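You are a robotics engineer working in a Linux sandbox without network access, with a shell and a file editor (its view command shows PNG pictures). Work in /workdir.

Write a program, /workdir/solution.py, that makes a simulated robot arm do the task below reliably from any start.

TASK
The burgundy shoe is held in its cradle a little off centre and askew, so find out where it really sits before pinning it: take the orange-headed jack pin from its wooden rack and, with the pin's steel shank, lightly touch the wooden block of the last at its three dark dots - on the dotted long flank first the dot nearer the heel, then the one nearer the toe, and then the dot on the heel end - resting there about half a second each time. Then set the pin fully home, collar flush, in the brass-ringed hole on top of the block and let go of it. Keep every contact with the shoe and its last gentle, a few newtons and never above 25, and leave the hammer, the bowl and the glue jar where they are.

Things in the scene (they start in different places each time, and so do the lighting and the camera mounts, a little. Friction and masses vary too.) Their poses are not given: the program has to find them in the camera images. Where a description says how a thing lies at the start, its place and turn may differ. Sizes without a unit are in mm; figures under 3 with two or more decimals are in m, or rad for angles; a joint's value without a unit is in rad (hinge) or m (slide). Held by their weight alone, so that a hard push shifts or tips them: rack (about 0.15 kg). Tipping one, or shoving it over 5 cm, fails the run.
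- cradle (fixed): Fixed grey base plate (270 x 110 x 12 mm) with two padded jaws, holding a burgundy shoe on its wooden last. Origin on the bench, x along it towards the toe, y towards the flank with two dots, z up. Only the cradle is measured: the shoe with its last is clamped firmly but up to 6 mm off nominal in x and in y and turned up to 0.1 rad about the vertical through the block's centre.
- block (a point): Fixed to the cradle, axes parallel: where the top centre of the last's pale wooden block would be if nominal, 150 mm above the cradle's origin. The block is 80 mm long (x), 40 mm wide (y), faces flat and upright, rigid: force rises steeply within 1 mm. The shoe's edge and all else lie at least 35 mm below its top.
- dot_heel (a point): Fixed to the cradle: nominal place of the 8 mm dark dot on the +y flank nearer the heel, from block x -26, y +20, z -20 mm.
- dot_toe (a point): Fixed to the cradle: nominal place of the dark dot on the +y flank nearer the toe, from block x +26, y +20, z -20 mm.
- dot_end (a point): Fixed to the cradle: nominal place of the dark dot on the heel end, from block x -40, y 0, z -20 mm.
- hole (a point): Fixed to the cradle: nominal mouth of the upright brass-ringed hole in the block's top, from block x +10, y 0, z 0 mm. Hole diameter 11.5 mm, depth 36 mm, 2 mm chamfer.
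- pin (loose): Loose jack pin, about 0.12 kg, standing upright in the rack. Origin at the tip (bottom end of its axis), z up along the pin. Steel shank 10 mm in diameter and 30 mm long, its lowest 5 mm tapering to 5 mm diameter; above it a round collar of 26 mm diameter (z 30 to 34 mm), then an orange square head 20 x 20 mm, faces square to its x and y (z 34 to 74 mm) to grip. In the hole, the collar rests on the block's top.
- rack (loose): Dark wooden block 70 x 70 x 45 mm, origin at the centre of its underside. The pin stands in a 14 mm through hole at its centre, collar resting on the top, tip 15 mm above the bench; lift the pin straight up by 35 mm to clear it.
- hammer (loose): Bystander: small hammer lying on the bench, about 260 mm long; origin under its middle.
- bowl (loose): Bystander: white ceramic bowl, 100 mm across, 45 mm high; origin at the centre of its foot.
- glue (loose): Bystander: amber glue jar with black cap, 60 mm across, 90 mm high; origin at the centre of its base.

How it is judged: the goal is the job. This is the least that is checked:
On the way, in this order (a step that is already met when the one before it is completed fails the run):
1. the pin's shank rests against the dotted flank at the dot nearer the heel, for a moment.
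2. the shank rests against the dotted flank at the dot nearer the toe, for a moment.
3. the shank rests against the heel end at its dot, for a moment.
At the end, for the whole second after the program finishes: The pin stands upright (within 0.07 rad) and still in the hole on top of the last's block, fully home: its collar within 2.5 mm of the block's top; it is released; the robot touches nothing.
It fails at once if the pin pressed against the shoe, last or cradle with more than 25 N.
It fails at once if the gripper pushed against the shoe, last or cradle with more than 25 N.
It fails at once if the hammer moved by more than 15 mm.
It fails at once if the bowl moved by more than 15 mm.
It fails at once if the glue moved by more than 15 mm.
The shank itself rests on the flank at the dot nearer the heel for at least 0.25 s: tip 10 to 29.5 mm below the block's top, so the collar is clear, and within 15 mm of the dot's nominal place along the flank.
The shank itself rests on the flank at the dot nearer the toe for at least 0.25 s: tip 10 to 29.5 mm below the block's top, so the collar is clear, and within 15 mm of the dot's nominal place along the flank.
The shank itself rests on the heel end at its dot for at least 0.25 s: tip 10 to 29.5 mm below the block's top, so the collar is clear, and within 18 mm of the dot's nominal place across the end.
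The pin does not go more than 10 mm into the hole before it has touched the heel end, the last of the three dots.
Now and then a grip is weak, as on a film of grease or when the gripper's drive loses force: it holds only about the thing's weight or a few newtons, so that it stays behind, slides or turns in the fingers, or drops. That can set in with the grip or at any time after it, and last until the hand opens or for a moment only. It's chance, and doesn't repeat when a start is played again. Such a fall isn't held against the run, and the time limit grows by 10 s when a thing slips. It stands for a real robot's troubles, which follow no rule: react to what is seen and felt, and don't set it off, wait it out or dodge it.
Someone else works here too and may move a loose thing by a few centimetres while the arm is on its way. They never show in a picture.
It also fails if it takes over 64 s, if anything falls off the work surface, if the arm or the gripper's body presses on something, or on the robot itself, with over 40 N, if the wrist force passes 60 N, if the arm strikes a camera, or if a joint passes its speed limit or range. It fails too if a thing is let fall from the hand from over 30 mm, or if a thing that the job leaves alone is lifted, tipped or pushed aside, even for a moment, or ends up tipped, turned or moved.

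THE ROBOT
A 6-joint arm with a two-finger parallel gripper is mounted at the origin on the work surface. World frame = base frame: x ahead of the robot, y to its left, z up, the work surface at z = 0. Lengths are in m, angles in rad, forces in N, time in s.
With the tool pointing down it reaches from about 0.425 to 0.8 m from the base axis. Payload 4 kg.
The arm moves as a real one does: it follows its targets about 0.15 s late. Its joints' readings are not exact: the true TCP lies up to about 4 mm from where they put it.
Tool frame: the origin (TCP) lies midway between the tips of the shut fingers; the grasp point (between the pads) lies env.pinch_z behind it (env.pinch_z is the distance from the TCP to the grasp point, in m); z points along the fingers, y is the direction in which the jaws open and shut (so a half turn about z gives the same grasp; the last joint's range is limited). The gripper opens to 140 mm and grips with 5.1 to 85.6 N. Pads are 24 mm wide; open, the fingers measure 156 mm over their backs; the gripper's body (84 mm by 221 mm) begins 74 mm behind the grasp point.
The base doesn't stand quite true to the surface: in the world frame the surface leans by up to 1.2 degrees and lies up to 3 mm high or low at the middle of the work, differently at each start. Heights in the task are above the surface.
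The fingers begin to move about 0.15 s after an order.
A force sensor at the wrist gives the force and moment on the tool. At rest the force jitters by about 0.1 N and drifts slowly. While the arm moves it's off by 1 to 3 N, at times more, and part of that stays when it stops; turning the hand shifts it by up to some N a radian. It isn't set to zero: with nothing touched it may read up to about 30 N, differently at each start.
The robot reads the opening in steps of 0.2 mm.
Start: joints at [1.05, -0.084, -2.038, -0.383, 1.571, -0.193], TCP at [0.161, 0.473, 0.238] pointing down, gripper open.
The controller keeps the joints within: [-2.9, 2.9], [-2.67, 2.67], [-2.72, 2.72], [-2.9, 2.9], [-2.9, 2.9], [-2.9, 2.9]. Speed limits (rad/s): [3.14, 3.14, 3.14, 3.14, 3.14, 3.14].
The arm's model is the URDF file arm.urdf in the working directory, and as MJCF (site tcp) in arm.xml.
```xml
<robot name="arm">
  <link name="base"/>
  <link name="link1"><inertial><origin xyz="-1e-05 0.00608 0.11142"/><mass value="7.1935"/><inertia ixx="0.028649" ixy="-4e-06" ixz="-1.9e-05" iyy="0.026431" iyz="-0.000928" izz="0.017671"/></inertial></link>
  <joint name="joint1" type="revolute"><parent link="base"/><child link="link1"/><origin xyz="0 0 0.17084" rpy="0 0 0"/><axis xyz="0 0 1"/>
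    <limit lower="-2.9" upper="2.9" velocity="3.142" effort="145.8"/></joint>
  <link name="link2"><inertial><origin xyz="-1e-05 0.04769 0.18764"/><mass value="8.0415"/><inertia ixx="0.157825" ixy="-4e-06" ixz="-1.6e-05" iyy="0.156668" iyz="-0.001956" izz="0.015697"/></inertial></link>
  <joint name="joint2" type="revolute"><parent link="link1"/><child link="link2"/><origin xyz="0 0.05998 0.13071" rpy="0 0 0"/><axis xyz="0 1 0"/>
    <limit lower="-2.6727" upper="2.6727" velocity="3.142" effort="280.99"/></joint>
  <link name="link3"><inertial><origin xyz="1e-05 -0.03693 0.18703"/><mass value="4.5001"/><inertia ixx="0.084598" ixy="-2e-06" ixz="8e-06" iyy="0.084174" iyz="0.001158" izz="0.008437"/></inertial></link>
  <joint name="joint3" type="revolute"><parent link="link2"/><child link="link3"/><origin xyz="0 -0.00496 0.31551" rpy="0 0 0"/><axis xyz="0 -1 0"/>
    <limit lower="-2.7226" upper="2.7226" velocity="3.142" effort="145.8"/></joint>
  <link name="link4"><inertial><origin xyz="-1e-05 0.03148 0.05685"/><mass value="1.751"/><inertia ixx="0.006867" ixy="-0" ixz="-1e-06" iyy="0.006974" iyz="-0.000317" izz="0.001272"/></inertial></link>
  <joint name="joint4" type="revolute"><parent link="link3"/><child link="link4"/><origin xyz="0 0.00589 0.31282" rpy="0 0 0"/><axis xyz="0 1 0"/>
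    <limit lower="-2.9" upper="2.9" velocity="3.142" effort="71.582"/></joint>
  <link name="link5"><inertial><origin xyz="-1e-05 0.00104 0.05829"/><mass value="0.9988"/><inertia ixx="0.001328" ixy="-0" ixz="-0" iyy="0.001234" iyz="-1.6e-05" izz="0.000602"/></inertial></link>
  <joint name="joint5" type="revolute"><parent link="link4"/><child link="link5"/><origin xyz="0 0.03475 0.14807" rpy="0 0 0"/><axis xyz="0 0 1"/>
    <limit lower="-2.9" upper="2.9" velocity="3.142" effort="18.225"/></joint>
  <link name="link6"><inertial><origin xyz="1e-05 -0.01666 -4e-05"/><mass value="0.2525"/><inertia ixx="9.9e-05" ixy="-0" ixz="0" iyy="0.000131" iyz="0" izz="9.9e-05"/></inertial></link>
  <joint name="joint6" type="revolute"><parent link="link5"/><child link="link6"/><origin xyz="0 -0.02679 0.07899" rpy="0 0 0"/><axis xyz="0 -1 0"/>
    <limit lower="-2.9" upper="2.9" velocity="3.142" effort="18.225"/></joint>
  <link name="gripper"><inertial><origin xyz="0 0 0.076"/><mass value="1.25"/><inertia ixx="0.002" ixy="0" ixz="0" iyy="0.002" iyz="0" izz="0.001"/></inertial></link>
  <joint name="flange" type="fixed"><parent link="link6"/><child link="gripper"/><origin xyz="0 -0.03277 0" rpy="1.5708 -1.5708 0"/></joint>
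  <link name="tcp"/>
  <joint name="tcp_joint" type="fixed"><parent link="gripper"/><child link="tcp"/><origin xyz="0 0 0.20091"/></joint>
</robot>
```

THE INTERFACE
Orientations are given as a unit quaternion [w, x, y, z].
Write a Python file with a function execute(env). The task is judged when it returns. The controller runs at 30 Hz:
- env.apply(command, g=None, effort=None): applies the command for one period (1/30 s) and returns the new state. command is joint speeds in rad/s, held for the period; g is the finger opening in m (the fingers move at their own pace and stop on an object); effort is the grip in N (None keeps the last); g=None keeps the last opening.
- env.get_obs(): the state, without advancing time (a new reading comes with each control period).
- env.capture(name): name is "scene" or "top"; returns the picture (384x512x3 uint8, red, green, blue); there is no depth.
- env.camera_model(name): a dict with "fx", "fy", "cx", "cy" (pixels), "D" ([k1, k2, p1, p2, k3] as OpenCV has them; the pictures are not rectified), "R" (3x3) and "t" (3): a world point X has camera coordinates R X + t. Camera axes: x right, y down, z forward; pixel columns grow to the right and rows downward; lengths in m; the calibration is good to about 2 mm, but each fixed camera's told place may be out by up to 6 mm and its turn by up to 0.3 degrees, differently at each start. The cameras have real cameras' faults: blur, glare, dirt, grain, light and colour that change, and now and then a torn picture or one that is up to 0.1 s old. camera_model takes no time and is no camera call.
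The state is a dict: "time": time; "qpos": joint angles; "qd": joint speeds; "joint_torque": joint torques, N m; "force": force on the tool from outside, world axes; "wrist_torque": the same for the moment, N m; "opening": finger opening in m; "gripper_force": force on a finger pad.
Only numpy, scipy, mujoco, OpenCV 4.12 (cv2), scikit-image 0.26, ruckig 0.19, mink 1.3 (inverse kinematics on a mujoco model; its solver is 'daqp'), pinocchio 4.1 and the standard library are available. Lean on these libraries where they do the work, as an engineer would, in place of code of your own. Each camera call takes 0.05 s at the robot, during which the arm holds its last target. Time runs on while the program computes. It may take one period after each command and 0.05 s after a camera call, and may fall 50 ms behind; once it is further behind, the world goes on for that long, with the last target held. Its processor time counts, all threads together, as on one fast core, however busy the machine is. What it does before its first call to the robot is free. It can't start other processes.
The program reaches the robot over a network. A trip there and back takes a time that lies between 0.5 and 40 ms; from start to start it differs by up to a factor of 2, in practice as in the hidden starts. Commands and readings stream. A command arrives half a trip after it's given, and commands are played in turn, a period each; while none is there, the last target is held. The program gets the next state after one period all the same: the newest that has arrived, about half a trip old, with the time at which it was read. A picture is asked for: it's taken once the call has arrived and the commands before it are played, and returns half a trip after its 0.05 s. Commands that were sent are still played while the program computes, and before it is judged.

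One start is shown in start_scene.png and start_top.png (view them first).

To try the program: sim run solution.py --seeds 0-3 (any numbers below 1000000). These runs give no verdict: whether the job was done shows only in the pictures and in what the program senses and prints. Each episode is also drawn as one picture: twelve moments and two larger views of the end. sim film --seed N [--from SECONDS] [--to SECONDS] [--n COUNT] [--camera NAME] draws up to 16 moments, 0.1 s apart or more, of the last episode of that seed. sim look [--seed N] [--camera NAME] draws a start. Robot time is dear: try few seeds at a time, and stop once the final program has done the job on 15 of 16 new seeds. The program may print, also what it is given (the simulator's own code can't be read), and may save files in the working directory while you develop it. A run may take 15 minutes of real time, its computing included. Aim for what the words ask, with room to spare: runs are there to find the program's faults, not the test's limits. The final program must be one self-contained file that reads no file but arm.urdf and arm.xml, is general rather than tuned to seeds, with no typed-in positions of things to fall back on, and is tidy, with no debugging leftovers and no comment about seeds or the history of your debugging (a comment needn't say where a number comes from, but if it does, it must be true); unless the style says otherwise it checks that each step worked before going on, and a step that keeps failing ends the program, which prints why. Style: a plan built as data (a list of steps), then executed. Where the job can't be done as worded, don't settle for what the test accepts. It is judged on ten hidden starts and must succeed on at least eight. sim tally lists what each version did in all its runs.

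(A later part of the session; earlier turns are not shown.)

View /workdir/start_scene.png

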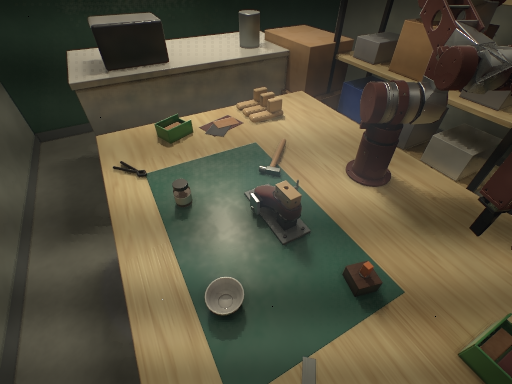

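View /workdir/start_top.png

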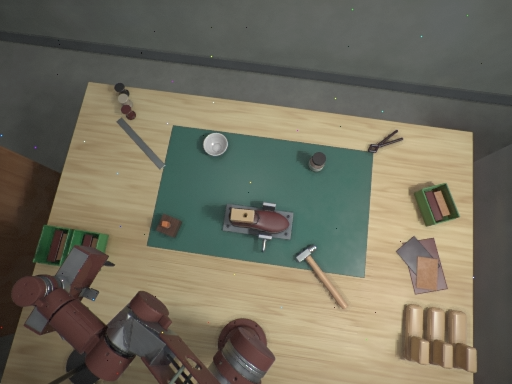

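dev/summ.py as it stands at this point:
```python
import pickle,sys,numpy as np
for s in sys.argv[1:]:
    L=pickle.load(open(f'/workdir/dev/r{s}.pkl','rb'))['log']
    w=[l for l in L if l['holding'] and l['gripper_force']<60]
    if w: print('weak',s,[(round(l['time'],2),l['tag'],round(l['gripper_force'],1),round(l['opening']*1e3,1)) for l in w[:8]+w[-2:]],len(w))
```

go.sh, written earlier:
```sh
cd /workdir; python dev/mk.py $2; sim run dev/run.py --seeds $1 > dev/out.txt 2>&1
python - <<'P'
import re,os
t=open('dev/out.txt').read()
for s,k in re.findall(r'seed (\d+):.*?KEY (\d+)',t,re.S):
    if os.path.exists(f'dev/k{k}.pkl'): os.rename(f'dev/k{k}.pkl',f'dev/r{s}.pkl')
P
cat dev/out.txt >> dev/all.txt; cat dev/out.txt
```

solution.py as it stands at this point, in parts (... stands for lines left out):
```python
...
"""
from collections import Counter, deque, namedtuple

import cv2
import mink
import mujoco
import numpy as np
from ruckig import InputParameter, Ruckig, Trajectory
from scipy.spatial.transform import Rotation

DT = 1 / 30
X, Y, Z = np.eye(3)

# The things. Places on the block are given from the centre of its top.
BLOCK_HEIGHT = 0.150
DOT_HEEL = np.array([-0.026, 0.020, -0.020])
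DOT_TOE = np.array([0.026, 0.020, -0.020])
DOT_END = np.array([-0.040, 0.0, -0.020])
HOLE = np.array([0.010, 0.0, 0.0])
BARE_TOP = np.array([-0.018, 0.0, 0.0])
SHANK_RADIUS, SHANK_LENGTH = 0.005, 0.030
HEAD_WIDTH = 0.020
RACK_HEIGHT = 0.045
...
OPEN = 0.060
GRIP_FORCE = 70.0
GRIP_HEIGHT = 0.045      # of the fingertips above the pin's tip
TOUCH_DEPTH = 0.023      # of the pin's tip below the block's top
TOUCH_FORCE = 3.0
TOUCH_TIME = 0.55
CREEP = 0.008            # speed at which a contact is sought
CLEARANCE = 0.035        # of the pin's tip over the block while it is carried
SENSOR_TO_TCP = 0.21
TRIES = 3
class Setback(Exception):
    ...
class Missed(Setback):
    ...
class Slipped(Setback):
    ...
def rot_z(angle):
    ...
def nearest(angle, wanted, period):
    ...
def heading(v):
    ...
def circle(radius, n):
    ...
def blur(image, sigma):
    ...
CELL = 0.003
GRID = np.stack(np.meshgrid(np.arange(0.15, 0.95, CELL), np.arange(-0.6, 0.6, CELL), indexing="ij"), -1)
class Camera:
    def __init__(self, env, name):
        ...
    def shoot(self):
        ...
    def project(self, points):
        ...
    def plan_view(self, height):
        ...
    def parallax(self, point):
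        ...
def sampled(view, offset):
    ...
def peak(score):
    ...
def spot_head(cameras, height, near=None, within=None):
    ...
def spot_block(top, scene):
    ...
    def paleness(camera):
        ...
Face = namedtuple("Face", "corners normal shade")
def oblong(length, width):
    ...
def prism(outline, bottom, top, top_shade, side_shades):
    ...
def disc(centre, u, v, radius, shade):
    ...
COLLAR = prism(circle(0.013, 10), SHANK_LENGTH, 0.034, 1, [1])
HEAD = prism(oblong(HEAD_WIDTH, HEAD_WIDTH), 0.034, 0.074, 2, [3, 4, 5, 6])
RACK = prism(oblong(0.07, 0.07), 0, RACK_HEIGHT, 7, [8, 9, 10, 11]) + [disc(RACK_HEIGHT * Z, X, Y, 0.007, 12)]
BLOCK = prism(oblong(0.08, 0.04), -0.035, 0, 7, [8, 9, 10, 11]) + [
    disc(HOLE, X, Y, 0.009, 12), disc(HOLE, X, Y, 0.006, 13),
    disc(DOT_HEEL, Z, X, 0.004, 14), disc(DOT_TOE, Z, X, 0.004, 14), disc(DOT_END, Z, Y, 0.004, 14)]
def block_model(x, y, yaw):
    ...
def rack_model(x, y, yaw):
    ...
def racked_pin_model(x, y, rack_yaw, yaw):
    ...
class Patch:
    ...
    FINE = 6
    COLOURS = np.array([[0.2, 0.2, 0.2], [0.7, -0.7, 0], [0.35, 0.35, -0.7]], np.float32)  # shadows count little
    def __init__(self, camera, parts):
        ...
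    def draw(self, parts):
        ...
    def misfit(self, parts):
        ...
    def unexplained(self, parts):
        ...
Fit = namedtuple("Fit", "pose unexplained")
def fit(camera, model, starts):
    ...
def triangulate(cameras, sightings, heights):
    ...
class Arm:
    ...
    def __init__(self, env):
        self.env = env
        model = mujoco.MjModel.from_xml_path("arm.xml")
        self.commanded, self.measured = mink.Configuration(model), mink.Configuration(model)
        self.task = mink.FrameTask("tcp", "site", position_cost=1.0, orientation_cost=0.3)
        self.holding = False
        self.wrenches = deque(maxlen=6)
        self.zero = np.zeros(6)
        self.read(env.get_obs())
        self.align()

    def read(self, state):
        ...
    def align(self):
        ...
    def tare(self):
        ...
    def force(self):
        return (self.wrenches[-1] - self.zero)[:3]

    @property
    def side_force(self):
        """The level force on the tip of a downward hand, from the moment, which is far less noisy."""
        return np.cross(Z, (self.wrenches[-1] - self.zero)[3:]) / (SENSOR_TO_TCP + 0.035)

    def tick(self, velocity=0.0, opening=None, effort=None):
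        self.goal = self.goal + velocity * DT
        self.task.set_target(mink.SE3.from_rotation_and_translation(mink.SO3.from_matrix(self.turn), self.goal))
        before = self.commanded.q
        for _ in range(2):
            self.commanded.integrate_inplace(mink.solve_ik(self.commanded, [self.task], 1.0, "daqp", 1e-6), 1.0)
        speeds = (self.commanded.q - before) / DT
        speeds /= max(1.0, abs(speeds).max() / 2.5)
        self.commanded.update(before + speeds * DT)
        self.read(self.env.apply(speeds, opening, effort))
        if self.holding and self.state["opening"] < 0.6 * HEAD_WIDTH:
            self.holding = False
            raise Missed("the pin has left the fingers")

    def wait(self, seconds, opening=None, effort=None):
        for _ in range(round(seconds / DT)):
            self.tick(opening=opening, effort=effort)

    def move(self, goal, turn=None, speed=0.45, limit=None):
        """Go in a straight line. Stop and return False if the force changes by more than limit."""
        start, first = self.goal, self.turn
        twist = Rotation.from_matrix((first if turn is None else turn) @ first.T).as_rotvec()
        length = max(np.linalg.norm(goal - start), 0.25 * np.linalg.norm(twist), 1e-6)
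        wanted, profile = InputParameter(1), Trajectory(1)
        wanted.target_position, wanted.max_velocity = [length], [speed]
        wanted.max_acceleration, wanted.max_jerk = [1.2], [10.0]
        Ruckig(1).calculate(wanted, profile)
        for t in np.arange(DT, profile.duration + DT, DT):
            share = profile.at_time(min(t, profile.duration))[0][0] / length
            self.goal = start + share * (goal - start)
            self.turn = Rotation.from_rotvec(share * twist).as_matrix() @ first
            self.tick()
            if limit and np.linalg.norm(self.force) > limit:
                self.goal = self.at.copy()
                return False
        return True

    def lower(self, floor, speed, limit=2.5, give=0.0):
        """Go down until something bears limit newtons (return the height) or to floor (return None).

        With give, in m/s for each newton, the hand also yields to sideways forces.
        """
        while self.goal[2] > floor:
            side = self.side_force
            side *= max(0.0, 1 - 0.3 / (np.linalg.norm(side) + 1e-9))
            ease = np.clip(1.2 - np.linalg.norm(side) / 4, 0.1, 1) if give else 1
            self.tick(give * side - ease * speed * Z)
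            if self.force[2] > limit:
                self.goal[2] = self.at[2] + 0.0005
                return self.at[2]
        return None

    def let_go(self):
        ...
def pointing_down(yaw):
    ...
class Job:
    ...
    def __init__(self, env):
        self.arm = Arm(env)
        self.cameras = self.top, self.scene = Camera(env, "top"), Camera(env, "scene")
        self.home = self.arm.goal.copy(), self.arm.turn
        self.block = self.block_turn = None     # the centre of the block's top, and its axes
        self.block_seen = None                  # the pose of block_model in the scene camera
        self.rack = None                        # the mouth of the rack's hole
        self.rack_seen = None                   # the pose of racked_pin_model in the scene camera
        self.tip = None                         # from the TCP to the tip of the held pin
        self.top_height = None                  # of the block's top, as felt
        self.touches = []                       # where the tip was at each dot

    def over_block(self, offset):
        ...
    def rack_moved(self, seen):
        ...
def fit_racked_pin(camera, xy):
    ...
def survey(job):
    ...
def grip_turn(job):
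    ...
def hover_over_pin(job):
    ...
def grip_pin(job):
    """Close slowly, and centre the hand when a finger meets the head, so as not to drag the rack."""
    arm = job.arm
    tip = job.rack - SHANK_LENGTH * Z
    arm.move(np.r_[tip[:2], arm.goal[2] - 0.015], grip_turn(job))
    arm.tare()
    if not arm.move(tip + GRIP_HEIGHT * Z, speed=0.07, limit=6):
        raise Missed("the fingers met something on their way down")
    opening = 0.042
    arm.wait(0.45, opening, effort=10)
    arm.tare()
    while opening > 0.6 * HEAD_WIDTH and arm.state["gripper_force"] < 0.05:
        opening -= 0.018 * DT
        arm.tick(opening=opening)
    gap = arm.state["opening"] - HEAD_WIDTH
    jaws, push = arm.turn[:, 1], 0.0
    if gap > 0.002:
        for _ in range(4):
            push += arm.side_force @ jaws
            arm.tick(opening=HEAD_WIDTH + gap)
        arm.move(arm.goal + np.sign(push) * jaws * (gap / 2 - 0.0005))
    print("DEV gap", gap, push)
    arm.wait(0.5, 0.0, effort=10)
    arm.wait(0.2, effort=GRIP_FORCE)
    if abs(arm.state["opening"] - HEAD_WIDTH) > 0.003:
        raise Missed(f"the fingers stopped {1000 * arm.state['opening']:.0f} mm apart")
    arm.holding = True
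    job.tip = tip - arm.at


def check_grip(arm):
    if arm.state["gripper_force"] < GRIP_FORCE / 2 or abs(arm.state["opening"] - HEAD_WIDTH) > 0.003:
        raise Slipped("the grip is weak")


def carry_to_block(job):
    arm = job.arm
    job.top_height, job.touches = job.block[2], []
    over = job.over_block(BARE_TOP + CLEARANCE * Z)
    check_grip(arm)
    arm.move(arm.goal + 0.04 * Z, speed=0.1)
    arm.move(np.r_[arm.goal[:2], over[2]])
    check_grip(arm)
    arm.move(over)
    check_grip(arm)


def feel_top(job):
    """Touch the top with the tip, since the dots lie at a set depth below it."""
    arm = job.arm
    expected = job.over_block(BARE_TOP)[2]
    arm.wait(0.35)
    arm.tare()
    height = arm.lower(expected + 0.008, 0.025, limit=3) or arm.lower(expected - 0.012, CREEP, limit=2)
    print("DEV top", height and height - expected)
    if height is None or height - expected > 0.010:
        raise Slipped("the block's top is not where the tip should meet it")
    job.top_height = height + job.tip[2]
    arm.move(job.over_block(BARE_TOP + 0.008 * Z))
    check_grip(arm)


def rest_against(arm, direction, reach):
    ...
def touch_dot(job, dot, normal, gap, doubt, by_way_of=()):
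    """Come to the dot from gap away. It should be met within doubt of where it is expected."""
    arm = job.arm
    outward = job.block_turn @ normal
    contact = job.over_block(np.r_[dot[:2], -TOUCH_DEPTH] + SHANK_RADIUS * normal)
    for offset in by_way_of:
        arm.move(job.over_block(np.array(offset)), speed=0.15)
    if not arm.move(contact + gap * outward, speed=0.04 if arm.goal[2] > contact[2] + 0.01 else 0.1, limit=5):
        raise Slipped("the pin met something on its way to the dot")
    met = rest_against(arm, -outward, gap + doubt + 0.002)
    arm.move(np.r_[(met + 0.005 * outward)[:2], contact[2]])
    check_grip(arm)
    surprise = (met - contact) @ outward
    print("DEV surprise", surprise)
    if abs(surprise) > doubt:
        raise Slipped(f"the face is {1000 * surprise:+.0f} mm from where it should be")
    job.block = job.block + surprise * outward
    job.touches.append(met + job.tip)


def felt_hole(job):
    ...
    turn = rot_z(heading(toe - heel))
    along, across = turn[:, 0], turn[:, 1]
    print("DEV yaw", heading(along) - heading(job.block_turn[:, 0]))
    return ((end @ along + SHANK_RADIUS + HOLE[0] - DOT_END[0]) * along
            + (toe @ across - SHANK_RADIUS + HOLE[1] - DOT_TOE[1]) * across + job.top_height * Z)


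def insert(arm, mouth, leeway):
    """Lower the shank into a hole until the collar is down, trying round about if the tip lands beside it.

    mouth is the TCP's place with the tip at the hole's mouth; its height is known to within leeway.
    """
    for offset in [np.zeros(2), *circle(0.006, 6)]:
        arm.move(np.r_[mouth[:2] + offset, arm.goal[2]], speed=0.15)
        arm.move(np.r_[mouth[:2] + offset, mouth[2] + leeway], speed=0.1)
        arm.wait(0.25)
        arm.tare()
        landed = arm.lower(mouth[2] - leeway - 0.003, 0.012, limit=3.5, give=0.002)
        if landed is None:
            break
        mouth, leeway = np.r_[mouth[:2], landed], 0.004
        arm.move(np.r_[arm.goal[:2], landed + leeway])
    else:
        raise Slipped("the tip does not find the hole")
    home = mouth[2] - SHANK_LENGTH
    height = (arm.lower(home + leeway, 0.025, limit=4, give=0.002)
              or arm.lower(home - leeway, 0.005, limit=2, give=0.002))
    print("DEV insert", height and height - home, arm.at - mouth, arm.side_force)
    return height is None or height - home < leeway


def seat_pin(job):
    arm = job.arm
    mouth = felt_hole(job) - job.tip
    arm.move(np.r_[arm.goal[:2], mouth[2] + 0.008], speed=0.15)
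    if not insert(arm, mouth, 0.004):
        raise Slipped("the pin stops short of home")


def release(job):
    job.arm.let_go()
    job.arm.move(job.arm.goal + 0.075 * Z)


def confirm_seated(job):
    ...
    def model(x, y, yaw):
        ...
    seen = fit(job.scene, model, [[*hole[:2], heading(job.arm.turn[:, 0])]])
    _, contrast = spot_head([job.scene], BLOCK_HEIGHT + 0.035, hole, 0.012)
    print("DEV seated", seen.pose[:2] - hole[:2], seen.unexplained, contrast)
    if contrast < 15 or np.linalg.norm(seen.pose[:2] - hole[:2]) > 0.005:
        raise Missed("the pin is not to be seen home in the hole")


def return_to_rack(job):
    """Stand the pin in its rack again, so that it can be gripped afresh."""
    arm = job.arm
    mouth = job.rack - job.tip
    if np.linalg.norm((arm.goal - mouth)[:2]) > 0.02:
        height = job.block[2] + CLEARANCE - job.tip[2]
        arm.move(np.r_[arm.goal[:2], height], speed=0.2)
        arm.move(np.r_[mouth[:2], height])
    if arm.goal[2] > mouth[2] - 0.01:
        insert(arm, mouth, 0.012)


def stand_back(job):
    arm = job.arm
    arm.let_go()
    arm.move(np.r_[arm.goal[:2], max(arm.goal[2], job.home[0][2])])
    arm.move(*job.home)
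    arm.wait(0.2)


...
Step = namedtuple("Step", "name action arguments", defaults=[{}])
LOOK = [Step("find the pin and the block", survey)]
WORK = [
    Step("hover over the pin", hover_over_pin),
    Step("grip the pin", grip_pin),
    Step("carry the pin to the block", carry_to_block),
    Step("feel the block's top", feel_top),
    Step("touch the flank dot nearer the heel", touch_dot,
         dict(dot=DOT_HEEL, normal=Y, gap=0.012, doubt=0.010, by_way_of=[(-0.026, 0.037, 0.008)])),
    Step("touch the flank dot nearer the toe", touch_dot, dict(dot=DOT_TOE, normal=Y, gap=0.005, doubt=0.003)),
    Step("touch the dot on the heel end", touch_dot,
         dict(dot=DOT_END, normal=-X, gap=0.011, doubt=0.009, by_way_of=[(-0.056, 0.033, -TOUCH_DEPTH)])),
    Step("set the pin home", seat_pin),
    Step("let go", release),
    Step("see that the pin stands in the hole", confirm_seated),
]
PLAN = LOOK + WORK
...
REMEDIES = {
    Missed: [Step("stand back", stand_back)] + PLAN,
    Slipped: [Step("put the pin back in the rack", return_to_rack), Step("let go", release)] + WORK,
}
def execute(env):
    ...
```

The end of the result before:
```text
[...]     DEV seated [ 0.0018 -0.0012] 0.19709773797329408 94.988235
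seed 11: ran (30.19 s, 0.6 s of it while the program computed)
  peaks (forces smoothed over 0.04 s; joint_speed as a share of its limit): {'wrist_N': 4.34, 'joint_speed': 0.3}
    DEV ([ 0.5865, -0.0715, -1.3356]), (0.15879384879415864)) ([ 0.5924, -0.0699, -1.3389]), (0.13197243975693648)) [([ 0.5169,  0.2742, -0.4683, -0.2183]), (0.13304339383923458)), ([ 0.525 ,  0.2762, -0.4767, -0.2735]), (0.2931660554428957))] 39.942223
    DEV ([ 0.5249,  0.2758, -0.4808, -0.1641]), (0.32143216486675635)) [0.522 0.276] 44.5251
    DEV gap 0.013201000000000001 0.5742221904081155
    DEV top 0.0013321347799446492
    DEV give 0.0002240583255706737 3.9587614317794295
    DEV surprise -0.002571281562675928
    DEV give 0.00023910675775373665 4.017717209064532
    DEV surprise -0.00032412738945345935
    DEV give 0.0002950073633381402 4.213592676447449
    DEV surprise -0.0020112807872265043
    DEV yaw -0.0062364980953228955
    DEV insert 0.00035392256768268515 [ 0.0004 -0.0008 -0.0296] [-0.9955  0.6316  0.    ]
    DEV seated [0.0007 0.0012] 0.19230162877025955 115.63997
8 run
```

```bash
cd /workdir; python - <<'E'
import pickle,numpy as np
for s,a,b in((5,5.8,7.2),(6,6,7.4),(1,6.9,7.5)):
    L=pickle.load(open(f'dev/r{s}.pkl','rb'))['log']
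    print(s,[(round(l['time'],2),round(l['gripper_force'],1),round(l['opening']*1e3,1)) for l in L if a<l['time']<b])
E
sim tally
```

```text
5 [(5.83, 0.9, 20.6), (5.86, 0.0, 21.0), (5.89, 0.0, 22.1), (5.92, 0.0, 22.6), (5.96, 0.0, 22.8), (5.99, 0.0, 22.8), (6.03, 0.0, 23.0), (6.06, 0.0, 23.0), (6.09, 0.0, 23.0), (6.12, 0.0, 23.0), (6.16, 0.1, 22.1), (6.19, 9.9, 20.0), (6.22, 9.9, 20.0), (6.26, 9.9, 20.0), (6.29, 9.9, 20.0), (6.33, 9.9, 20.0), (6.36, 9.9, 20.0), (6.39, 8.0, 20.0), (6.42, 5.5, 20.0), (6.46, 5.0, 20.0), (6.49, 4.9, 20.0), (6.53, 4.8, 20.0), (6.56, 4.8, 20.0), (6.59, 4.8, 20.0), (6.62, 4.8, 20.0), (6.66, 4.8, 20.0), (6.69, 4.8, 20.0), (6.72, 4.8, 20.0), (6.76, 4.8, 20.0), (6.79, 4.8, 20.0), (6.83, 4.8, 20.0), (6.86, 0.0, 20.8), (6.89, 0.0, 24.7), (6.92, 0.0, 30.6), (6.96, 0.0, 37.1), (6.99, 0.0, 44.1), (7.03, 0.0, 51.2), (7.06, 0.0, 55.6), (7.09, 0.0, 57.9), (7.12, 0.0, 59.0), (7.16, 0.0, 59.5), (7.19, 0.0, 59.7)]
6 [(6.01, 0.1, 24.7), (6.04, 0.0, 25.4), (6.08, 0.0, 26.3), (6.11, 0.0, 26.9), (6.14, 0.0, 27.1), (6.17, 0.0, 27.1), (6.21, 0.0, 27.3), (6.24, 0.0, 27.3), (6.28, 0.0, 27.3), (6.31, 0.0, 27.3), (6.34, 0.0, 27.3), (6.38, 0.0, 27.3), (6.41, 0.0, 26.5), (6.44, 0.0, 22.6), (6.47, 10.0, 20.0), (6.51, 10.0, 20.0), (6.54, 10.0, 20.0), (6.58, 10.0, 20.0), (6.61, 10.0, 20.0), (6.64, 10.0, 20.0), (6.67, 5.7, 20.0), (6.71, 3.5, 20.0), (6.74, 3.1, 20.0), (6.78, 3.0, 20.0), (6.81, 3.0, 20.0), (6.84, 3.0, 20.0), (6.88, 3.0, 20.0), (6.91, 3.0, 20.0), (6.94, 3.0, 20.0), (6.97, 3.0, 20.0), (7.01, 3.0, 20.0), (7.04, 3.0, 20.0), (7.08, 3.0, 20.0), (7.11, 0.0, 20.8), (7.14, 0.0, 24.7), (7.17, 0.0, 30.6), (7.21, 0.0, 37.1), (7.24, 0.0, 44.1), (7.28, 0.0, 51.2), (7.31, 0.0, 55.6), (7.34, 0.0, 57.9), (7.38, 0.0, 59.0)]
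1 [(6.92, 70.0, 19.7), (6.96, 70.0, 19.7), (6.99, 70.0, 19.7), (7.03, 70.0, 19.7), (7.06, 70.0, 19.7), (7.09, 22.1, 20.0), (7.12, 10.1, 20.0), (7.16, 8.3, 20.0), (7.19, 70.1, 19.7), (7.22, 70.0, 19.7), (7.26, 70.0, 19.7), (7.29, 70.0, 19.7), (7.33, 70.0, 19.7), (7.36, 70.0, 19.7), (7.39, 70.0, 19.7), (7.42, 70.0, 19.7), (7.46, 70.0, 19.7), (7.49, 70.0, 19.7)]
version 1, dev/grab.py: 2 runs, on seeds 0-1; peak wrist force 0 N, highest fall 0 mm, largest shift of a thing to be left alone 0 mm
version 2, dev/grab.py: 12 runs, on seeds 2-13; peak wrist force 0 N, highest fall 0 mm, largest shift of a thing to be left alone 0 mm
version 3, dev/exp.py: 2 runs, on seeds 0,2; peak wrist force 5 N, highest fall 0 mm, largest shift of a thing to be left alone 4 mm
version 4, dev/run.py: 4 runs, on seeds 0-3; peak wrist force 12 N, highest fall 0 mm, largest shift of a thing to be left alone 0 mm
version 5, dev/run.py: 8 runs, on seeds 4-11; peak wrist force 5 N, highest fall 0 mm, largest shift of a thing to be left alone 1 mm
The program as it stands hasn't run.
```

```bash
cd /workdir; python - <<'E'
s=open('solution.py').read()
def rep(a,b):
    global s
    assert s.count(a)==1,a
    s=s.replace(a,b)
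def between(a,b,new):
    global s
    i=s.index(a); j=s.index(b,i); s=s[:i]+new+s[j:]
rep("from ruckig import InputParameter, Ruckig, Trajectory","from ruckig import ControlInterface, InputParameter, OutputParameter, Result, Ruckig")
rep("        self.holding = False\n        self.wrenches","""        self.holding = False
        self.grip_trusted = False       # while it is, a sag in the pad force interrupts whatever is going on
        self.acceleration = 1.2
        self.wrenches""")
between("        if self.holding and self.state","    def wait(self",'''
    def grip_fault(self):
        if self.holding and self.state["opening"] < 0.6 * HEAD_WIDTH:
            return Missed("the pin has left the fingers")
        if self.grip_trusted and self.state["gripper_force"] < GRIP_FORCE / 2:
            return Slipped("the grip has weakened")
        return None

    def tick(self, velocity=0.0, opening=None, effort=None):
        self.goal = self.goal + velocity * DT
        self.send(opening, effort)
        if fault := self.grip_fault():
            raise fault

''')
rep('''    def tick(self, velocity=0.0, opening=None, effort=None):
        self.goal = self.goal + velocity * DT
        self.task''','''    def send(self, opening=None, effort=None):
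        self.task''')
between('        """Go in a straight line.',"    def lower(self",'''        """Go in a straight line. Stop and return False if the force changes by more than limit."""
        start, first = self.goal, self.turn
        twist = Rotation.from_matrix((first if turn is None else turn) @ first.T).as_rotvec()
        length = max(np.linalg.norm(goal - start), 0.25 * np.linalg.norm(twist), 1e-6)
        profile, wanted, now = Ruckig(1, DT), InputParameter(1), OutputParameter(1)
        wanted.target_position, wanted.max_velocity = [length], [speed]
        wanted.max_acceleration, wanted.max_jerk = [self.acceleration], [10.0]
        result, fault = Result.Working, None
        while result == Result.Working:
            result = profile.update(wanted, now)
            now.pass_to_input(wanted)
            share = now.new_position[0] / length
            self.goal = start + share * (goal - start)
            self.turn = Rotation.from_rotvec(share * twist).as_matrix() @ first
            self.send()
            if limit and np.linalg.norm(self.force) > limit:
                self.goal = self.at.copy()
                return False
            if fault := fault or self.grip_fault():
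                wanted.control_interface = ControlInterface.Velocity    # brake smoothly
        if fault:
            raise fault
        return True

''')
rep("        self.holding = False\n        self.wait(0.5, OPEN)","        self.holding = self.grip_trusted = False\n        self.acceleration = 1.2\n        self.wait(0.5, OPEN)")
rep("    arm.wait(0.2, effort=GRIP_FORCE)\n","    arm.wait(0.25, effort=GRIP_FORCE)\n")
rep("    arm.holding = True\n","    arm.holding = arm.grip_trusted = True\n")
between("def check_grip","def carry_to_block","")
s=s.replace("    check_grip(arm)\n","")
rep('''    if height is None or height - expected > 0.010:
        raise Slipped("the block's top is not where the tip should meet it")
''','''    if height is None:
        raise Slipped("the tip found no top")
    if height - expected > 0.007:
        job.tip[2] -= height - expected
        raise Slipped("the pin has slid down in the fingers")
''')
rep('''    met = rest_against(arm, -outward, gap + doubt + 0.002)
    arm.move(np.r_[(met + 0.005 * outward)[:2], contact[2]])
''','''    job.way_out = 0.005 * outward
    met = rest_against(arm, -outward, gap + doubt + 0.002)
    arm.move(np.r_[(met + job.way_out)[:2], contact[2]])
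    job.way_out = np.zeros(3)
''')
rep("        self.touches = []  ","        self.way_out = np.zeros(3)              # the move that takes the shank off the face it is on\n        self.touches = []  ")
between("def insert(arm","def release(job)",'''def insert(arm, mouth, above, doubt):
    """Lower the shank into a hole, trying round about if the tip lands beside it. Return how deep it went.

    mouth is the TCP's place with the tip at the hole's mouth. The tip is clear when the TCP is
    higher than that by above, and the mouth's height is known to within doubt.
    """
    pads, jaws = np.cross(arm.turn[:, 1], Z), arm.turn[:, 1]
    home = mouth[2] - SHANK_LENGTH
    for i, j in ((0, 0), (1, 0), (-1, 0), (0, 1), (0, -1), (2, 0), (-2, 0), (1, 1), (-1, 1), (-1, -1), (1, -1)):
        arm.move(np.r_[(mouth + 0.006 * (i * pads + j * jaws))[:2], arm.goal[2]], speed=0.15)
        arm.move(np.r_[arm.goal[:2], mouth[2] + above], speed=0.1)
        arm.wait(0.25)
        arm.tare()
        height = arm.lower(mouth[2] - doubt - 0.002, 0.014, limit=3, give=0.002)
        if height is None:
            arm.grip_trusted = False    # from here on the hole holds the pin, however weak the grip
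            height = (arm.lower(home + doubt, 0.022, limit=3.5, give=0.002)
                      or arm.lower(home - doubt, 0.005, limit=2, give=0.002) or home - doubt)
        print("DEV insert", i, j, height - home, arm.at - mouth, arm.side_force)
        if mouth[2] - height > SHANK_LENGTH / 2:
            return mouth[2] - height
        above = max(height - mouth[2], 0) + 0.005
        arm.move(np.r_[arm.goal[:2], mouth[2] + above])
    raise Slipped("the tip does not find the hole")


def seat_pin(job):
    arm = job.arm
    mouth = felt_hole(job) - job.tip
    arm.move(np.r_[arm.goal[:2], mouth[2] + 0.008], speed=0.15)
    depth = insert(arm, mouth, 0.004, 0.003)
    if depth < SHANK_LENGTH - 0.002:
        print(f"The pin stopped {1000 * (SHANK_LENGTH - depth):.0f} mm short; its weight should take it home.")


''')
between("def return_to_rack","def stand_back",'''def look_at_rack(job):
    """Find the empty rack again, for it may have been moved."""
    job.scene.shoot()
    seen = fit(job.scene, rack_model, [job.rack_seen[:3]])
    if seen.unexplained > 0.35:
        around = [job.rack_seen[:3] + [*d, 0] for d in circle(0.03, 6)]
        seen = fit(job.scene, rack_model, [seen.pose, *around])
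    print("DEV rack", seen)
    if seen.unexplained < 0.45:
        job.rack_moved(seen.pose)


def return_to_rack(job):
    """Stand the pin in its rack again, so that it can be gripped afresh."""
    arm = job.arm
    arm.grip_trusted, arm.acceleration = False, 0.6
    arm.move(arm.goal + job.way_out)
    job.way_out = np.zeros(3)
    if np.linalg.norm((arm.goal + job.tip - job.rack)[:2]) > 0.02:
        if np.linalg.norm((arm.goal + job.tip - job.rack)[:2]) > 0.12:
            look_at_rack(job)
        height = job.block[2] + CLEARANCE - job.tip[2]
        arm.move(np.r_[arm.goal[:2], height])
        arm.move(np.r_[(job.rack - job.tip)[:2], height])
    mouth = job.rack - job.tip
    insert(arm, mouth, min(arm.goal[2] - mouth[2], 0.02), 0.004)


''')
open('solution.py','w').write(s)
E
cat > dev/show.sh <<'E'
grep -v "done:\|KEY\|drawn\|printed\|DEV give\|DEV yaw\|DEV gap" | sed -E 's/([0-9]\.[0-9]{4})[0-9]+/\1/g'
E
bash dev/go.sh 12-23 | bash dev/show.sh; python dev/summ.py $(seq 12 23)
```

```text
seed 12: ran (30.31 s, 0.81 s of it while the program computed)
  peaks (forces smoothed over 0.04 s; joint_speed as a share of its limit): {'wrist_N': 4.93, 'joint_speed': 0.3}
    DEV ([ 0.5302,  0.0958, -1.6972]), (0.1901)) ([ 0.5308,  0.096 , -1.6982]), (0.2501)) [([ 0.4729,  0.3524, -0.4929, -0.5274]), (0.1687)), ([ 0.4769,  0.3539, -0.5066, -0.6088]), (0.1584))] 58.3190
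    DEV ([ 0.4769,  0.3539, -0.5068, -0.6175]), (0.1595)) [0.474 0.354] 63.4575
    DEV top 0.0010
    DEV surprise 0.0002
    DEV surprise -0.0001
    DEV surprise -0.0017
    DEV insert 0 0 0.0003 [ 0.0007 -0.0005 -0.0297] [-0.8033  0.154   0.    ]
    DEV seated [-0.      0.0014] 0.2978 46.9096
seed 13: ran (30.47 s, 0.75 s of it while the program computed)
  peaks (forces smoothed over 0.04 s; joint_speed as a share of its limit): {'wrist_N': 4.74, 'joint_speed': 0.32}
    DEV ([ 0.5813,  0.0713, -1.6648]), (0.1714)) ([ 0.5725,  0.0692, -1.6684]), (0.1769)) [([ 0.4384,  0.3422, -0.2098, -0.1885]), (0.2813)), ([ 0.4285,  0.3377, -0.2097, -0.0424]), (0.1178))] 42.7166
    DEV ([ 0.4284,  0.3376, -0.214 , -0.0487]), (0.1359)) [0.426 0.339] 44.0957
    DEV top -0.0015
    DEV surprise -0.0009
    DEV surprise -0.0003
    DEV surprise -0.0017
    DEV insert 0 0 -7.0361e-05 [ 0.0003 -0.0006 -0.0301] [-0.6068  0.0537  0.    ]
    DEV seated [ 0.0019 -0.0011] 0.2103 63.0705
seed 14: ran (30.48 s, 0.36 s of it while the program computed)
  peaks (forces smoothed over 0.04 s; joint_speed as a share of its limit): {'wrist_N': 4.22, 'joint_speed': 0.31}
    DEV ([ 0.6658,  0.0143, -1.3325]), (0.1324)) ([ 0.6675,  0.0137, -1.335 ]), (0.2088)) [([0.6163, 0.3254, 0.2413, 0.1405]), (0.1633)), ([0.6201, 0.3263, 0.2491, 0.2386]), (0.2169))] 61.6827
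    DEV ([0.6203, 0.3263, 0.252 , 0.1922]), (0.2638)) [0.618 0.324] 74.4362
    DEV top 0.0009
    DEV surprise -0.0026
    DEV surprise -0.0005
    DEV surprise -0.0011
    DEV insert 0 0 0.0003 [ 0.001   0.     -0.0296] [-0.6474 -0.0031  0.    ]
    DEV seated [-0.0006  0.0012] 0.2628 91.8712
seed 15: ran (30.65 s, 0.55 s of it while the program computed)
  peaks (forces smoothed over 0.04 s; joint_speed as a share of its limit): {'wrist_N': 4.71, 'joint_speed': 0.39}
    DEV ([ 0.5747, -0.095 , -1.7584]), (0.1300)) ([ 0.5759, -0.0884, -1.7574]), (0.1461)) [([ 0.5023,  0.1577,  0.2904, -0.0042]), (0.1622)), ([ 0.5023,  0.1575,  0.2833, -0.0342]), (0.1442))] 51.7078
    DEV ([ 0.5023,  0.1574,  0.2834, -0.0397]), (0.1530)) [0.501 0.153] 46.9788
    DEV top -0.0002
    DEV surprise 0.0001
    DEV surprise -5.7022e-05
    DEV surprise -0.0032
    DEV insert 0 0 -0.0003 [ 0.0003 -0.0006 -0.0304] [-0.3811  0.1572  0.    ]
    DEV seated [0.0009 0.0007] 0.2078 94.3597
seed 16: ran (30.53 s, 0.47 s of it while the program computed)
  peaks (forces smoothed over 0.04 s; joint_speed as a share of its limit): {'wrist_N': 5.06, 'joint_speed': 0.34}
    DEV ([ 0.5743, -0.0072, -1.5696]), (0.1442)) ([ 0.5794,  0.0062, -1.5787]), (0.2683)) [([ 0.5747,  0.2686, -0.311 , -0.12  ]), (0.1407)), ([ 0.5815,  0.2818, -0.3218, -0.0536]), (0.1998))] 55.4753
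    DEV ([ 0.5814,  0.282 , -0.3219, -0.0223]), (0.2335)) [0.576 0.279] 42.6414
    DEV top 0.0013
    DEV surprise -0.0006
    DEV surprise -9.5130e-05
    DEV surprise -0.0006
    DEV insert 0 0 0.0002 [ 0.0007 -0.0006 -0.0297] [-2.9876  0.6257  0.    ]
    DEV seated [0.0011 0.0013] 0.4562 56.8114
seed 17: ran (39.79 s, 0.37 s of it while the program computed)
  peaks (forces smoothed over 0.04 s; joint_speed as a share of its limit): {'wrist_N': 4.51, 'joint_speed': 0.33}
    DEV ([ 0.6643, -0.056 , -1.655 ]), (0.1275)) ([ 0.6748, -0.0607, -1.65  ]), (0.1398)) [([ 0.6054,  0.296 , -0.2519, -0.0607]), (0.1643)), ([ 0.6131,  0.2886, -0.2431, -0.0243]), (0.1540))] 58.7016
    DEV ([ 0.6132,  0.2889, -0.2382, -0.0367]), (0.2476)) [0.609 0.288] 66.8965
      7.1 s  could not carry the pin to the block: the grip has weakened
    DEV insert 0 0 0.0035 [ 0.0014 -0.0001 -0.0264] [-0.598  -0.3409  0.    ]
    DEV ([ 0.6127,  0.2888, -0.2391, -0.035 ]), (0.2386)) [0.609 0.288] 64.9500
    DEV top -0.0025
    DEV surprise -0.0019
    DEV surprise -0.0001
    DEV surprise -0.0011
    DEV insert 0 0 -0.0004 [ 0.0004  0.     -0.0304] [-0.2788 -0.0139  0.    ]
    DEV seated [ 0.0012 -0.0013] 0.1771 123.8362
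seed 18: ran (30.52 s, 0.41 s of it while the program computed)
  peaks (forces smoothed over 0.04 s; joint_speed as a share of its limit): {'wrist_N': 4.66, 'joint_speed': 0.38}
    DEV ([ 0.6001, -0.0352, -1.7638]), (0.1561)) ([ 0.598 , -0.0338, -1.7479]), (0.1321)) [([ 0.5809,  0.2354, -0.1902,  0.0517]), (0.1219)), ([ 0.5808,  0.2361, -0.1996,  0.0682]), (0.1274))] 48.4421
    DEV ([ 0.5808,  0.2363, -0.1967,  0.0544]), (0.1718)) [0.576 0.234] 41.5211
    DEV top -0.0009
    DEV surprise -0.0007
    DEV surprise 7.9792e-05
    DEV surprise -0.0017
    DEV insert 0 0 -0.0001 [ 0.0005 -0.0007 -0.0301] [-2.3482  1.0991  0.    ]
    DEV seated [0.0001 0.0009] 0.1966 78.5510
seed 19: ran (29.93 s, 0.38 s of it while the program computed)
  peaks (forces smoothed over 0.04 s; joint_speed as a share of its limit): {'wrist_N': 4.89, 'joint_speed': 0.44}
    DEV ([ 0.4236, -0.0537, -1.7297]), (0.1821)) ([ 0.4194, -0.0549, -1.7334]), (0.3721)) [([0.3938, 0.1729, 0.4261, 0.5364]), (0.1477)), ([0.388 , 0.171 , 0.4321, 0.5963]), (0.1673))] 49.1432
    DEV ([0.388 , 0.171 , 0.4312, 0.5993]), (0.1683)) [0.381 0.165] 60.8176
    DEV top -0.0008
    DEV surprise -0.0011
    DEV surprise -0.0004
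    DEV surprise -0.0027
    DEV insert 0 0 -0.0003 [ 0.0002 -0.0008 -0.0303] [-0.3267  0.0734  0.    ]
    DEV seated [-0.0003 -0.0005] 0.3590 47.9082
seed 20: ran (30.37 s, 0.44 s of it while the program computed)
  peaks (forces smoothed over 0.04 s; joint_speed as a share of its limit): {'wrist_N': 4.91, 'joint_speed': 0.33}
    DEV ([ 0.4627, -0.1004, -1.6314]), (0.1307)) ([ 0.4593, -0.1009, -1.6529]), (0.2879)) [([ 0.507 ,  0.2095,  0.1457, -0.0498]), (0.1564)), ([ 0.5089,  0.2116,  0.1338, -0.1896]), (0.2913))] 42.6097
    DEV ([ 0.5091,  0.2116,  0.1332, -0.1794]), (0.3023)) [0.507 0.213] 31.6481
    DEV top -0.0001
    DEV surprise -0.0013
    DEV surprise -0.0001
    DEV surprise -0.0005
    DEV insert 0 0 0.0004 [ 0.0003 -0.0006 -0.0296] [-0.2928  0.2035  0.    ]
    DEV seated [0.0008 0.0003] 0.3435 51.817
seed 21: ran (44.61 s, 0.47 s of it while the program computed)
  peaks (forces smoothed over 0.04 s; joint_speed as a share of its limit): {'wrist_N': 4.7, 'joint_speed': 0.37}
    DEV ([ 0.487 ,  0.0367, -1.7876]), (0.1433)) ([ 0.477 ,  0.0261, -1.7943]), (0.1468)) [([ 0.3657,  0.3493, -0.2981, -0.1747]), (0.1728)), ([ 0.3547,  0.34  , -0.29  ,  0.039 ]), (0.1849))] 37.7274
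    DEV ([ 0.3544,  0.3399, -0.2885,  0.0319]), (0.1797)) [0.354 0.339] 29.6997
      8.7 s  could not carry the pin to the block: the grip has weakened
    DEV rack ([ 0.3545,  0.3398, -0.2983]), (0.1225))
    DEV insert 0 0 0.0020 [ 0.0013  0.0002 -0.0279] [-0.4729 -0.5541  0.    ]
    DEV ([ 0.3546,  0.3395, -0.2903,  0.0951]), (0.1884)) [0.354 0.339] 29.8750
    DEV top 0.0005
    DEV surprise -0.0014
    DEV surprise -0.0003
    DEV surprise -0.0001
    DEV insert 0 0 0.0004 [ 0.0006 -0.     -0.0295] [-0.4326  0.0151  0.    ]
    DEV seated [0.001  0.0005] 0.1599 56.3387
seed 22: ran (29.39 s, 0.46 s of it while the program computed)
  peaks (forces smoothed over 0.04 s; joint_speed as a share of its limit): {'wrist_N': 4.26, 'joint_speed': 0.34}
    DEV ([ 0.491 , -0.1686, -1.4289]), (0.1196)) ([ 0.4882, -0.1579, -1.4397]), (0.2126)) [([ 0.4992,  0.1376,  0.0897, -0.1021]), (0.2017)), ([ 0.4963,  0.1455,  0.1162, -0.2569]), (0.1399))] 51.0654
    DEV ([ 0.4962,  0.1456,  0.1123, -0.2776]), (0.1434)) [0.492 0.141] 60.9498
    DEV top 0.0029
    DEV surprise -0.0014
    DEV surprise 0.0002
    DEV surprise 0.0004
    DEV insert 0 0 0.0001 [ 0.0003 -0.0008 -0.0298] [-1.7027  1.0879  0.    ]
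    DEV seated [-0.0005 -0.004 ] 0.1884 56.0788
seed 23: ran (30.05 s, 0.36 s of it while the program computed)
  peaks (forces smoothed over 0.04 s; joint_speed as a share of its limit): {'wrist_N': 5.09, 'joint_speed': 0.28}
    DEV ([ 0.6493,  0.0088, -1.8222]), (0.1521)) ([ 0.643 ,  0.0144, -1.8229]), (0.1563)) [([ 0.5534,  0.3008, -0.1009, -0.1967]), (0.1567)), ([ 0.5488,  0.3087, -0.0933, -0.2613]), (0.1652))] 47.7762
    DEV ([ 0.5487,  0.3088, -0.0925, -0.2398]), (0.1906)) [0.546 0.306] 53.3242
    DEV top 0.0017
    DEV surprise 0.0004
    DEV surprise -0.0002
    DEV surprise 0.0002
    DEV insert 0 0 0.0003 [ 0.0006 -0.0007 -0.0297] [-1.6889  0.4957  0.    ]
    DEV seated [0.0003 0.0002] 0.2218 83.0688
12 run
weak 17 [(6.83, 'carry_to_block', 29.5, 19.7), (6.87, 'carry_to_block', 13.7, 20.0), (6.9, 'carry_to_block', 11.3, 20.0), (6.93, 'carry_to_block', 10.8, 20.0), (6.97, 'carry_to_block', 10.7, 20.0), (6.93, 'carry_to_block', 10.8, 20.0), (6.97, 'carry_to_block', 10.7, 20.0)] 5
weak 21 [(8.17, 'carry_to_block', 22.1, 20.0), (8.2, 'carry_to_block', 11.1, 20.0), (8.17, 'carry_to_block', 22.1, 20.0), (8.2, 'carry_to_block', 11.1, 20.0)] 2
```

```bash
cd /workdir; cat > dev/inj_drop.py <<'E'

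_send=Arm.send; _st={}
def _snd(self,opening=None,effort=None):
    t=self.state['time']
    if self.grip_trusted and 't' not in _st:
        r=np.random.default_rng(int(abs(self.env.camera_model('top')['t'][1])*1e7))
        _st['t']=t+(r.uniform(.9,2.6) if r.random()<.8 else r.uniform(7,15)); print('DEV drop after',_st['t']-t)
    if 't' in _st and t>_st['t'] and not _st.get('done'):
        opening=.023
        if t>_st['t']+.4: opening=0.; _st['done']=True
    if 't' in _st and not _st.get('done') and t>_st['t']: self.grip_trusted=False
    _send(self,opening,effort)
Arm.send=_snd
E
cp dev/inj_drop.py dev/inj1.py; cat >> dev/inj1.py <<'E'
def _shoot(job):
    for c in job.cameras: c.shoot()
REMEDIES[Missed]=[Step("stand back", stand_back),Step("shoot",_shoot)]
E
bash dev/go.sh 100-107 dev/inj1.py | bash dev/show.sh | grep -v "DEV (\|surprise"; python - <<'E'
import pickle,cv2,numpy as np
T=[]
for s in range(100,108):
    d=pickle.load(open(f'/workdir/dev/r{s}.pkl','rb'))
    for n,sl in(('top',np.s_[120:290,130:370]),('scene',np.s_[160:330,180:420])):
        im=np.median([p[2] for p in d['pics'] if p[1]==n][-3:],0).astype(np.uint8)
        T.append(cv2.resize(im[sl][...,::-1],None,fx=2,fy=2,interpolation=cv2.INTER_CUBIC))
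cv2.imwrite('/workdir/dev/a.png',np.vstack([np.hstack(T[i*4:i*4+4]) for i in range(4)]))
E
```

View /workdir/dev/a.png

```text
seed 100: ran (13.96 s, 0.43 s of it while the program computed)
  peaks (forces smoothed over 0.04 s; joint_speed as a share of its limit): {'wrist_N': 2.83, 'joint_speed': 0.4}
    DEV drop after 2.3855
      7.6 s  could not carry the pin to the block: the grip has weakened
      9.5 s  could not put the pin back in the rack: the pin has left the fingers
seed 101: ran (12.55 s, 0.6 s of it while the program computed)
  peaks (forces smoothed over 0.04 s; joint_speed as a share of its limit): {'wrist_N': 3.87, 'joint_speed': 0.28}
    DEV drop after 0.9462
      8.9 s  could not carry the pin to the block: the pin has left the fingers
seed 102: ran (13.86 s, 0.42 s of it while the program computed)
  peaks (forces smoothed over 0.04 s; joint_speed as a share of its limit): {'wrist_N': 3.0, 'joint_speed': 0.43}
    DEV drop after 2.3128
      9.4 s  could not feel the block's top: the pin has left the fingers
seed 103: ran (56.67 s, 0.53 s of it while the program computed)
  peaks (forces smoothed over 0.04 s; joint_speed as a share of its limit): {'wrist_N': 6.68, 'joint_speed': 0.36}
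    DEV drop after 11.6351
    DEV top 0.0002
     19.8 s  could not touch the flank dot nearer the toe: the face is -3 mm from where it should be
    DEV rack ([ 0.4583,  0.2106, -0.0192]), (0.1140))
    DEV insert 0 0 0.0090 [ 0.0012 -0.0004 -0.021 ] [-0.8421 -0.3076  0.    ]
    DEV top 0.0001
    DEV insert 0 0 0.0001 [ 0.0004 -0.0002 -0.0299] [-0.3033  0.1789  0.    ]
    DEV seated [0.0007 0.0004] 0.2923 45.7909
seed 104: ran (26.91 s, 0.71 s of it while the program computed)
  peaks (forces smoothed over 0.04 s; joint_speed as a share of its limit): {'wrist_N': 3.61, 'joint_speed': 0.3}
    DEV drop after 14.7066
      9.3 s  could not feel the block's top: the grip has weakened
    DEV rack ([ 0.5334,  0.2403, -0.4327]), (0.2151))
    DEV insert 0 0 0.0046 [ 0.0011 -0.0005 -0.0253] [-0.8553 -0.0757  0.    ]
     22.3 s  could not carry the pin to the block: the pin has left the fingers
seed 105: ran (15.42 s, 0.37 s of it while the program computed)
  peaks (forces smoothed over 0.04 s; joint_speed as a share of its limit): {'wrist_N': 26.47, 'joint_speed': 0.31}
    DEV drop after 1.8599
      7.1 s  could not carry the pin to the block: the grip has weakened
    DEV insert 0 0 -0.0001 [ 0.0009 -0.0004 -0.0301] [-0.3758 -0.1214  0.    ]
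     10.8 s  could not grip the pin: the fingers met something on their way down
seed 106: ran (58.68 s, 0.42 s of it while the program computed)
  peaks (forces smoothed over 0.04 s; joint_speed as a share of its limit): {'wrist_N': 8.88, 'joint_speed': 0.44}
    DEV drop after 14.8682
    DEV top -0.0003
     21.9 s  could not touch the dot on the heel end: the pin gives way in the fingers
    DEV rack ([0.3661, 0.2032, 0.134 ]), (0.1845))
    DEV insert 0 0 0.0069 [ 0.0005 -0.     -0.0231] [-1.2879  0.0379  0.    ]
    DEV top -0.0003
    DEV insert 0 0 -0.0003 [ 0.0002 -0.0001 -0.0303] [-0.3317  0.2421  0.    ]
    DEV seated [-0.0004 -0.0025] 0.1906 82.8963
seed 107: ran (20.34 s, 0.53 s of it while the program computed)
  peaks (forces smoothed over 0.04 s; joint_speed as a share of its limit): {'wrist_N': 3.22, 'joint_speed': 0.41}
    DEV drop after 7.6506
    DEV top -0.0002
     15.4 s  could not touch the flank dot nearer the heel: the pin has left the fingers
8 run
```

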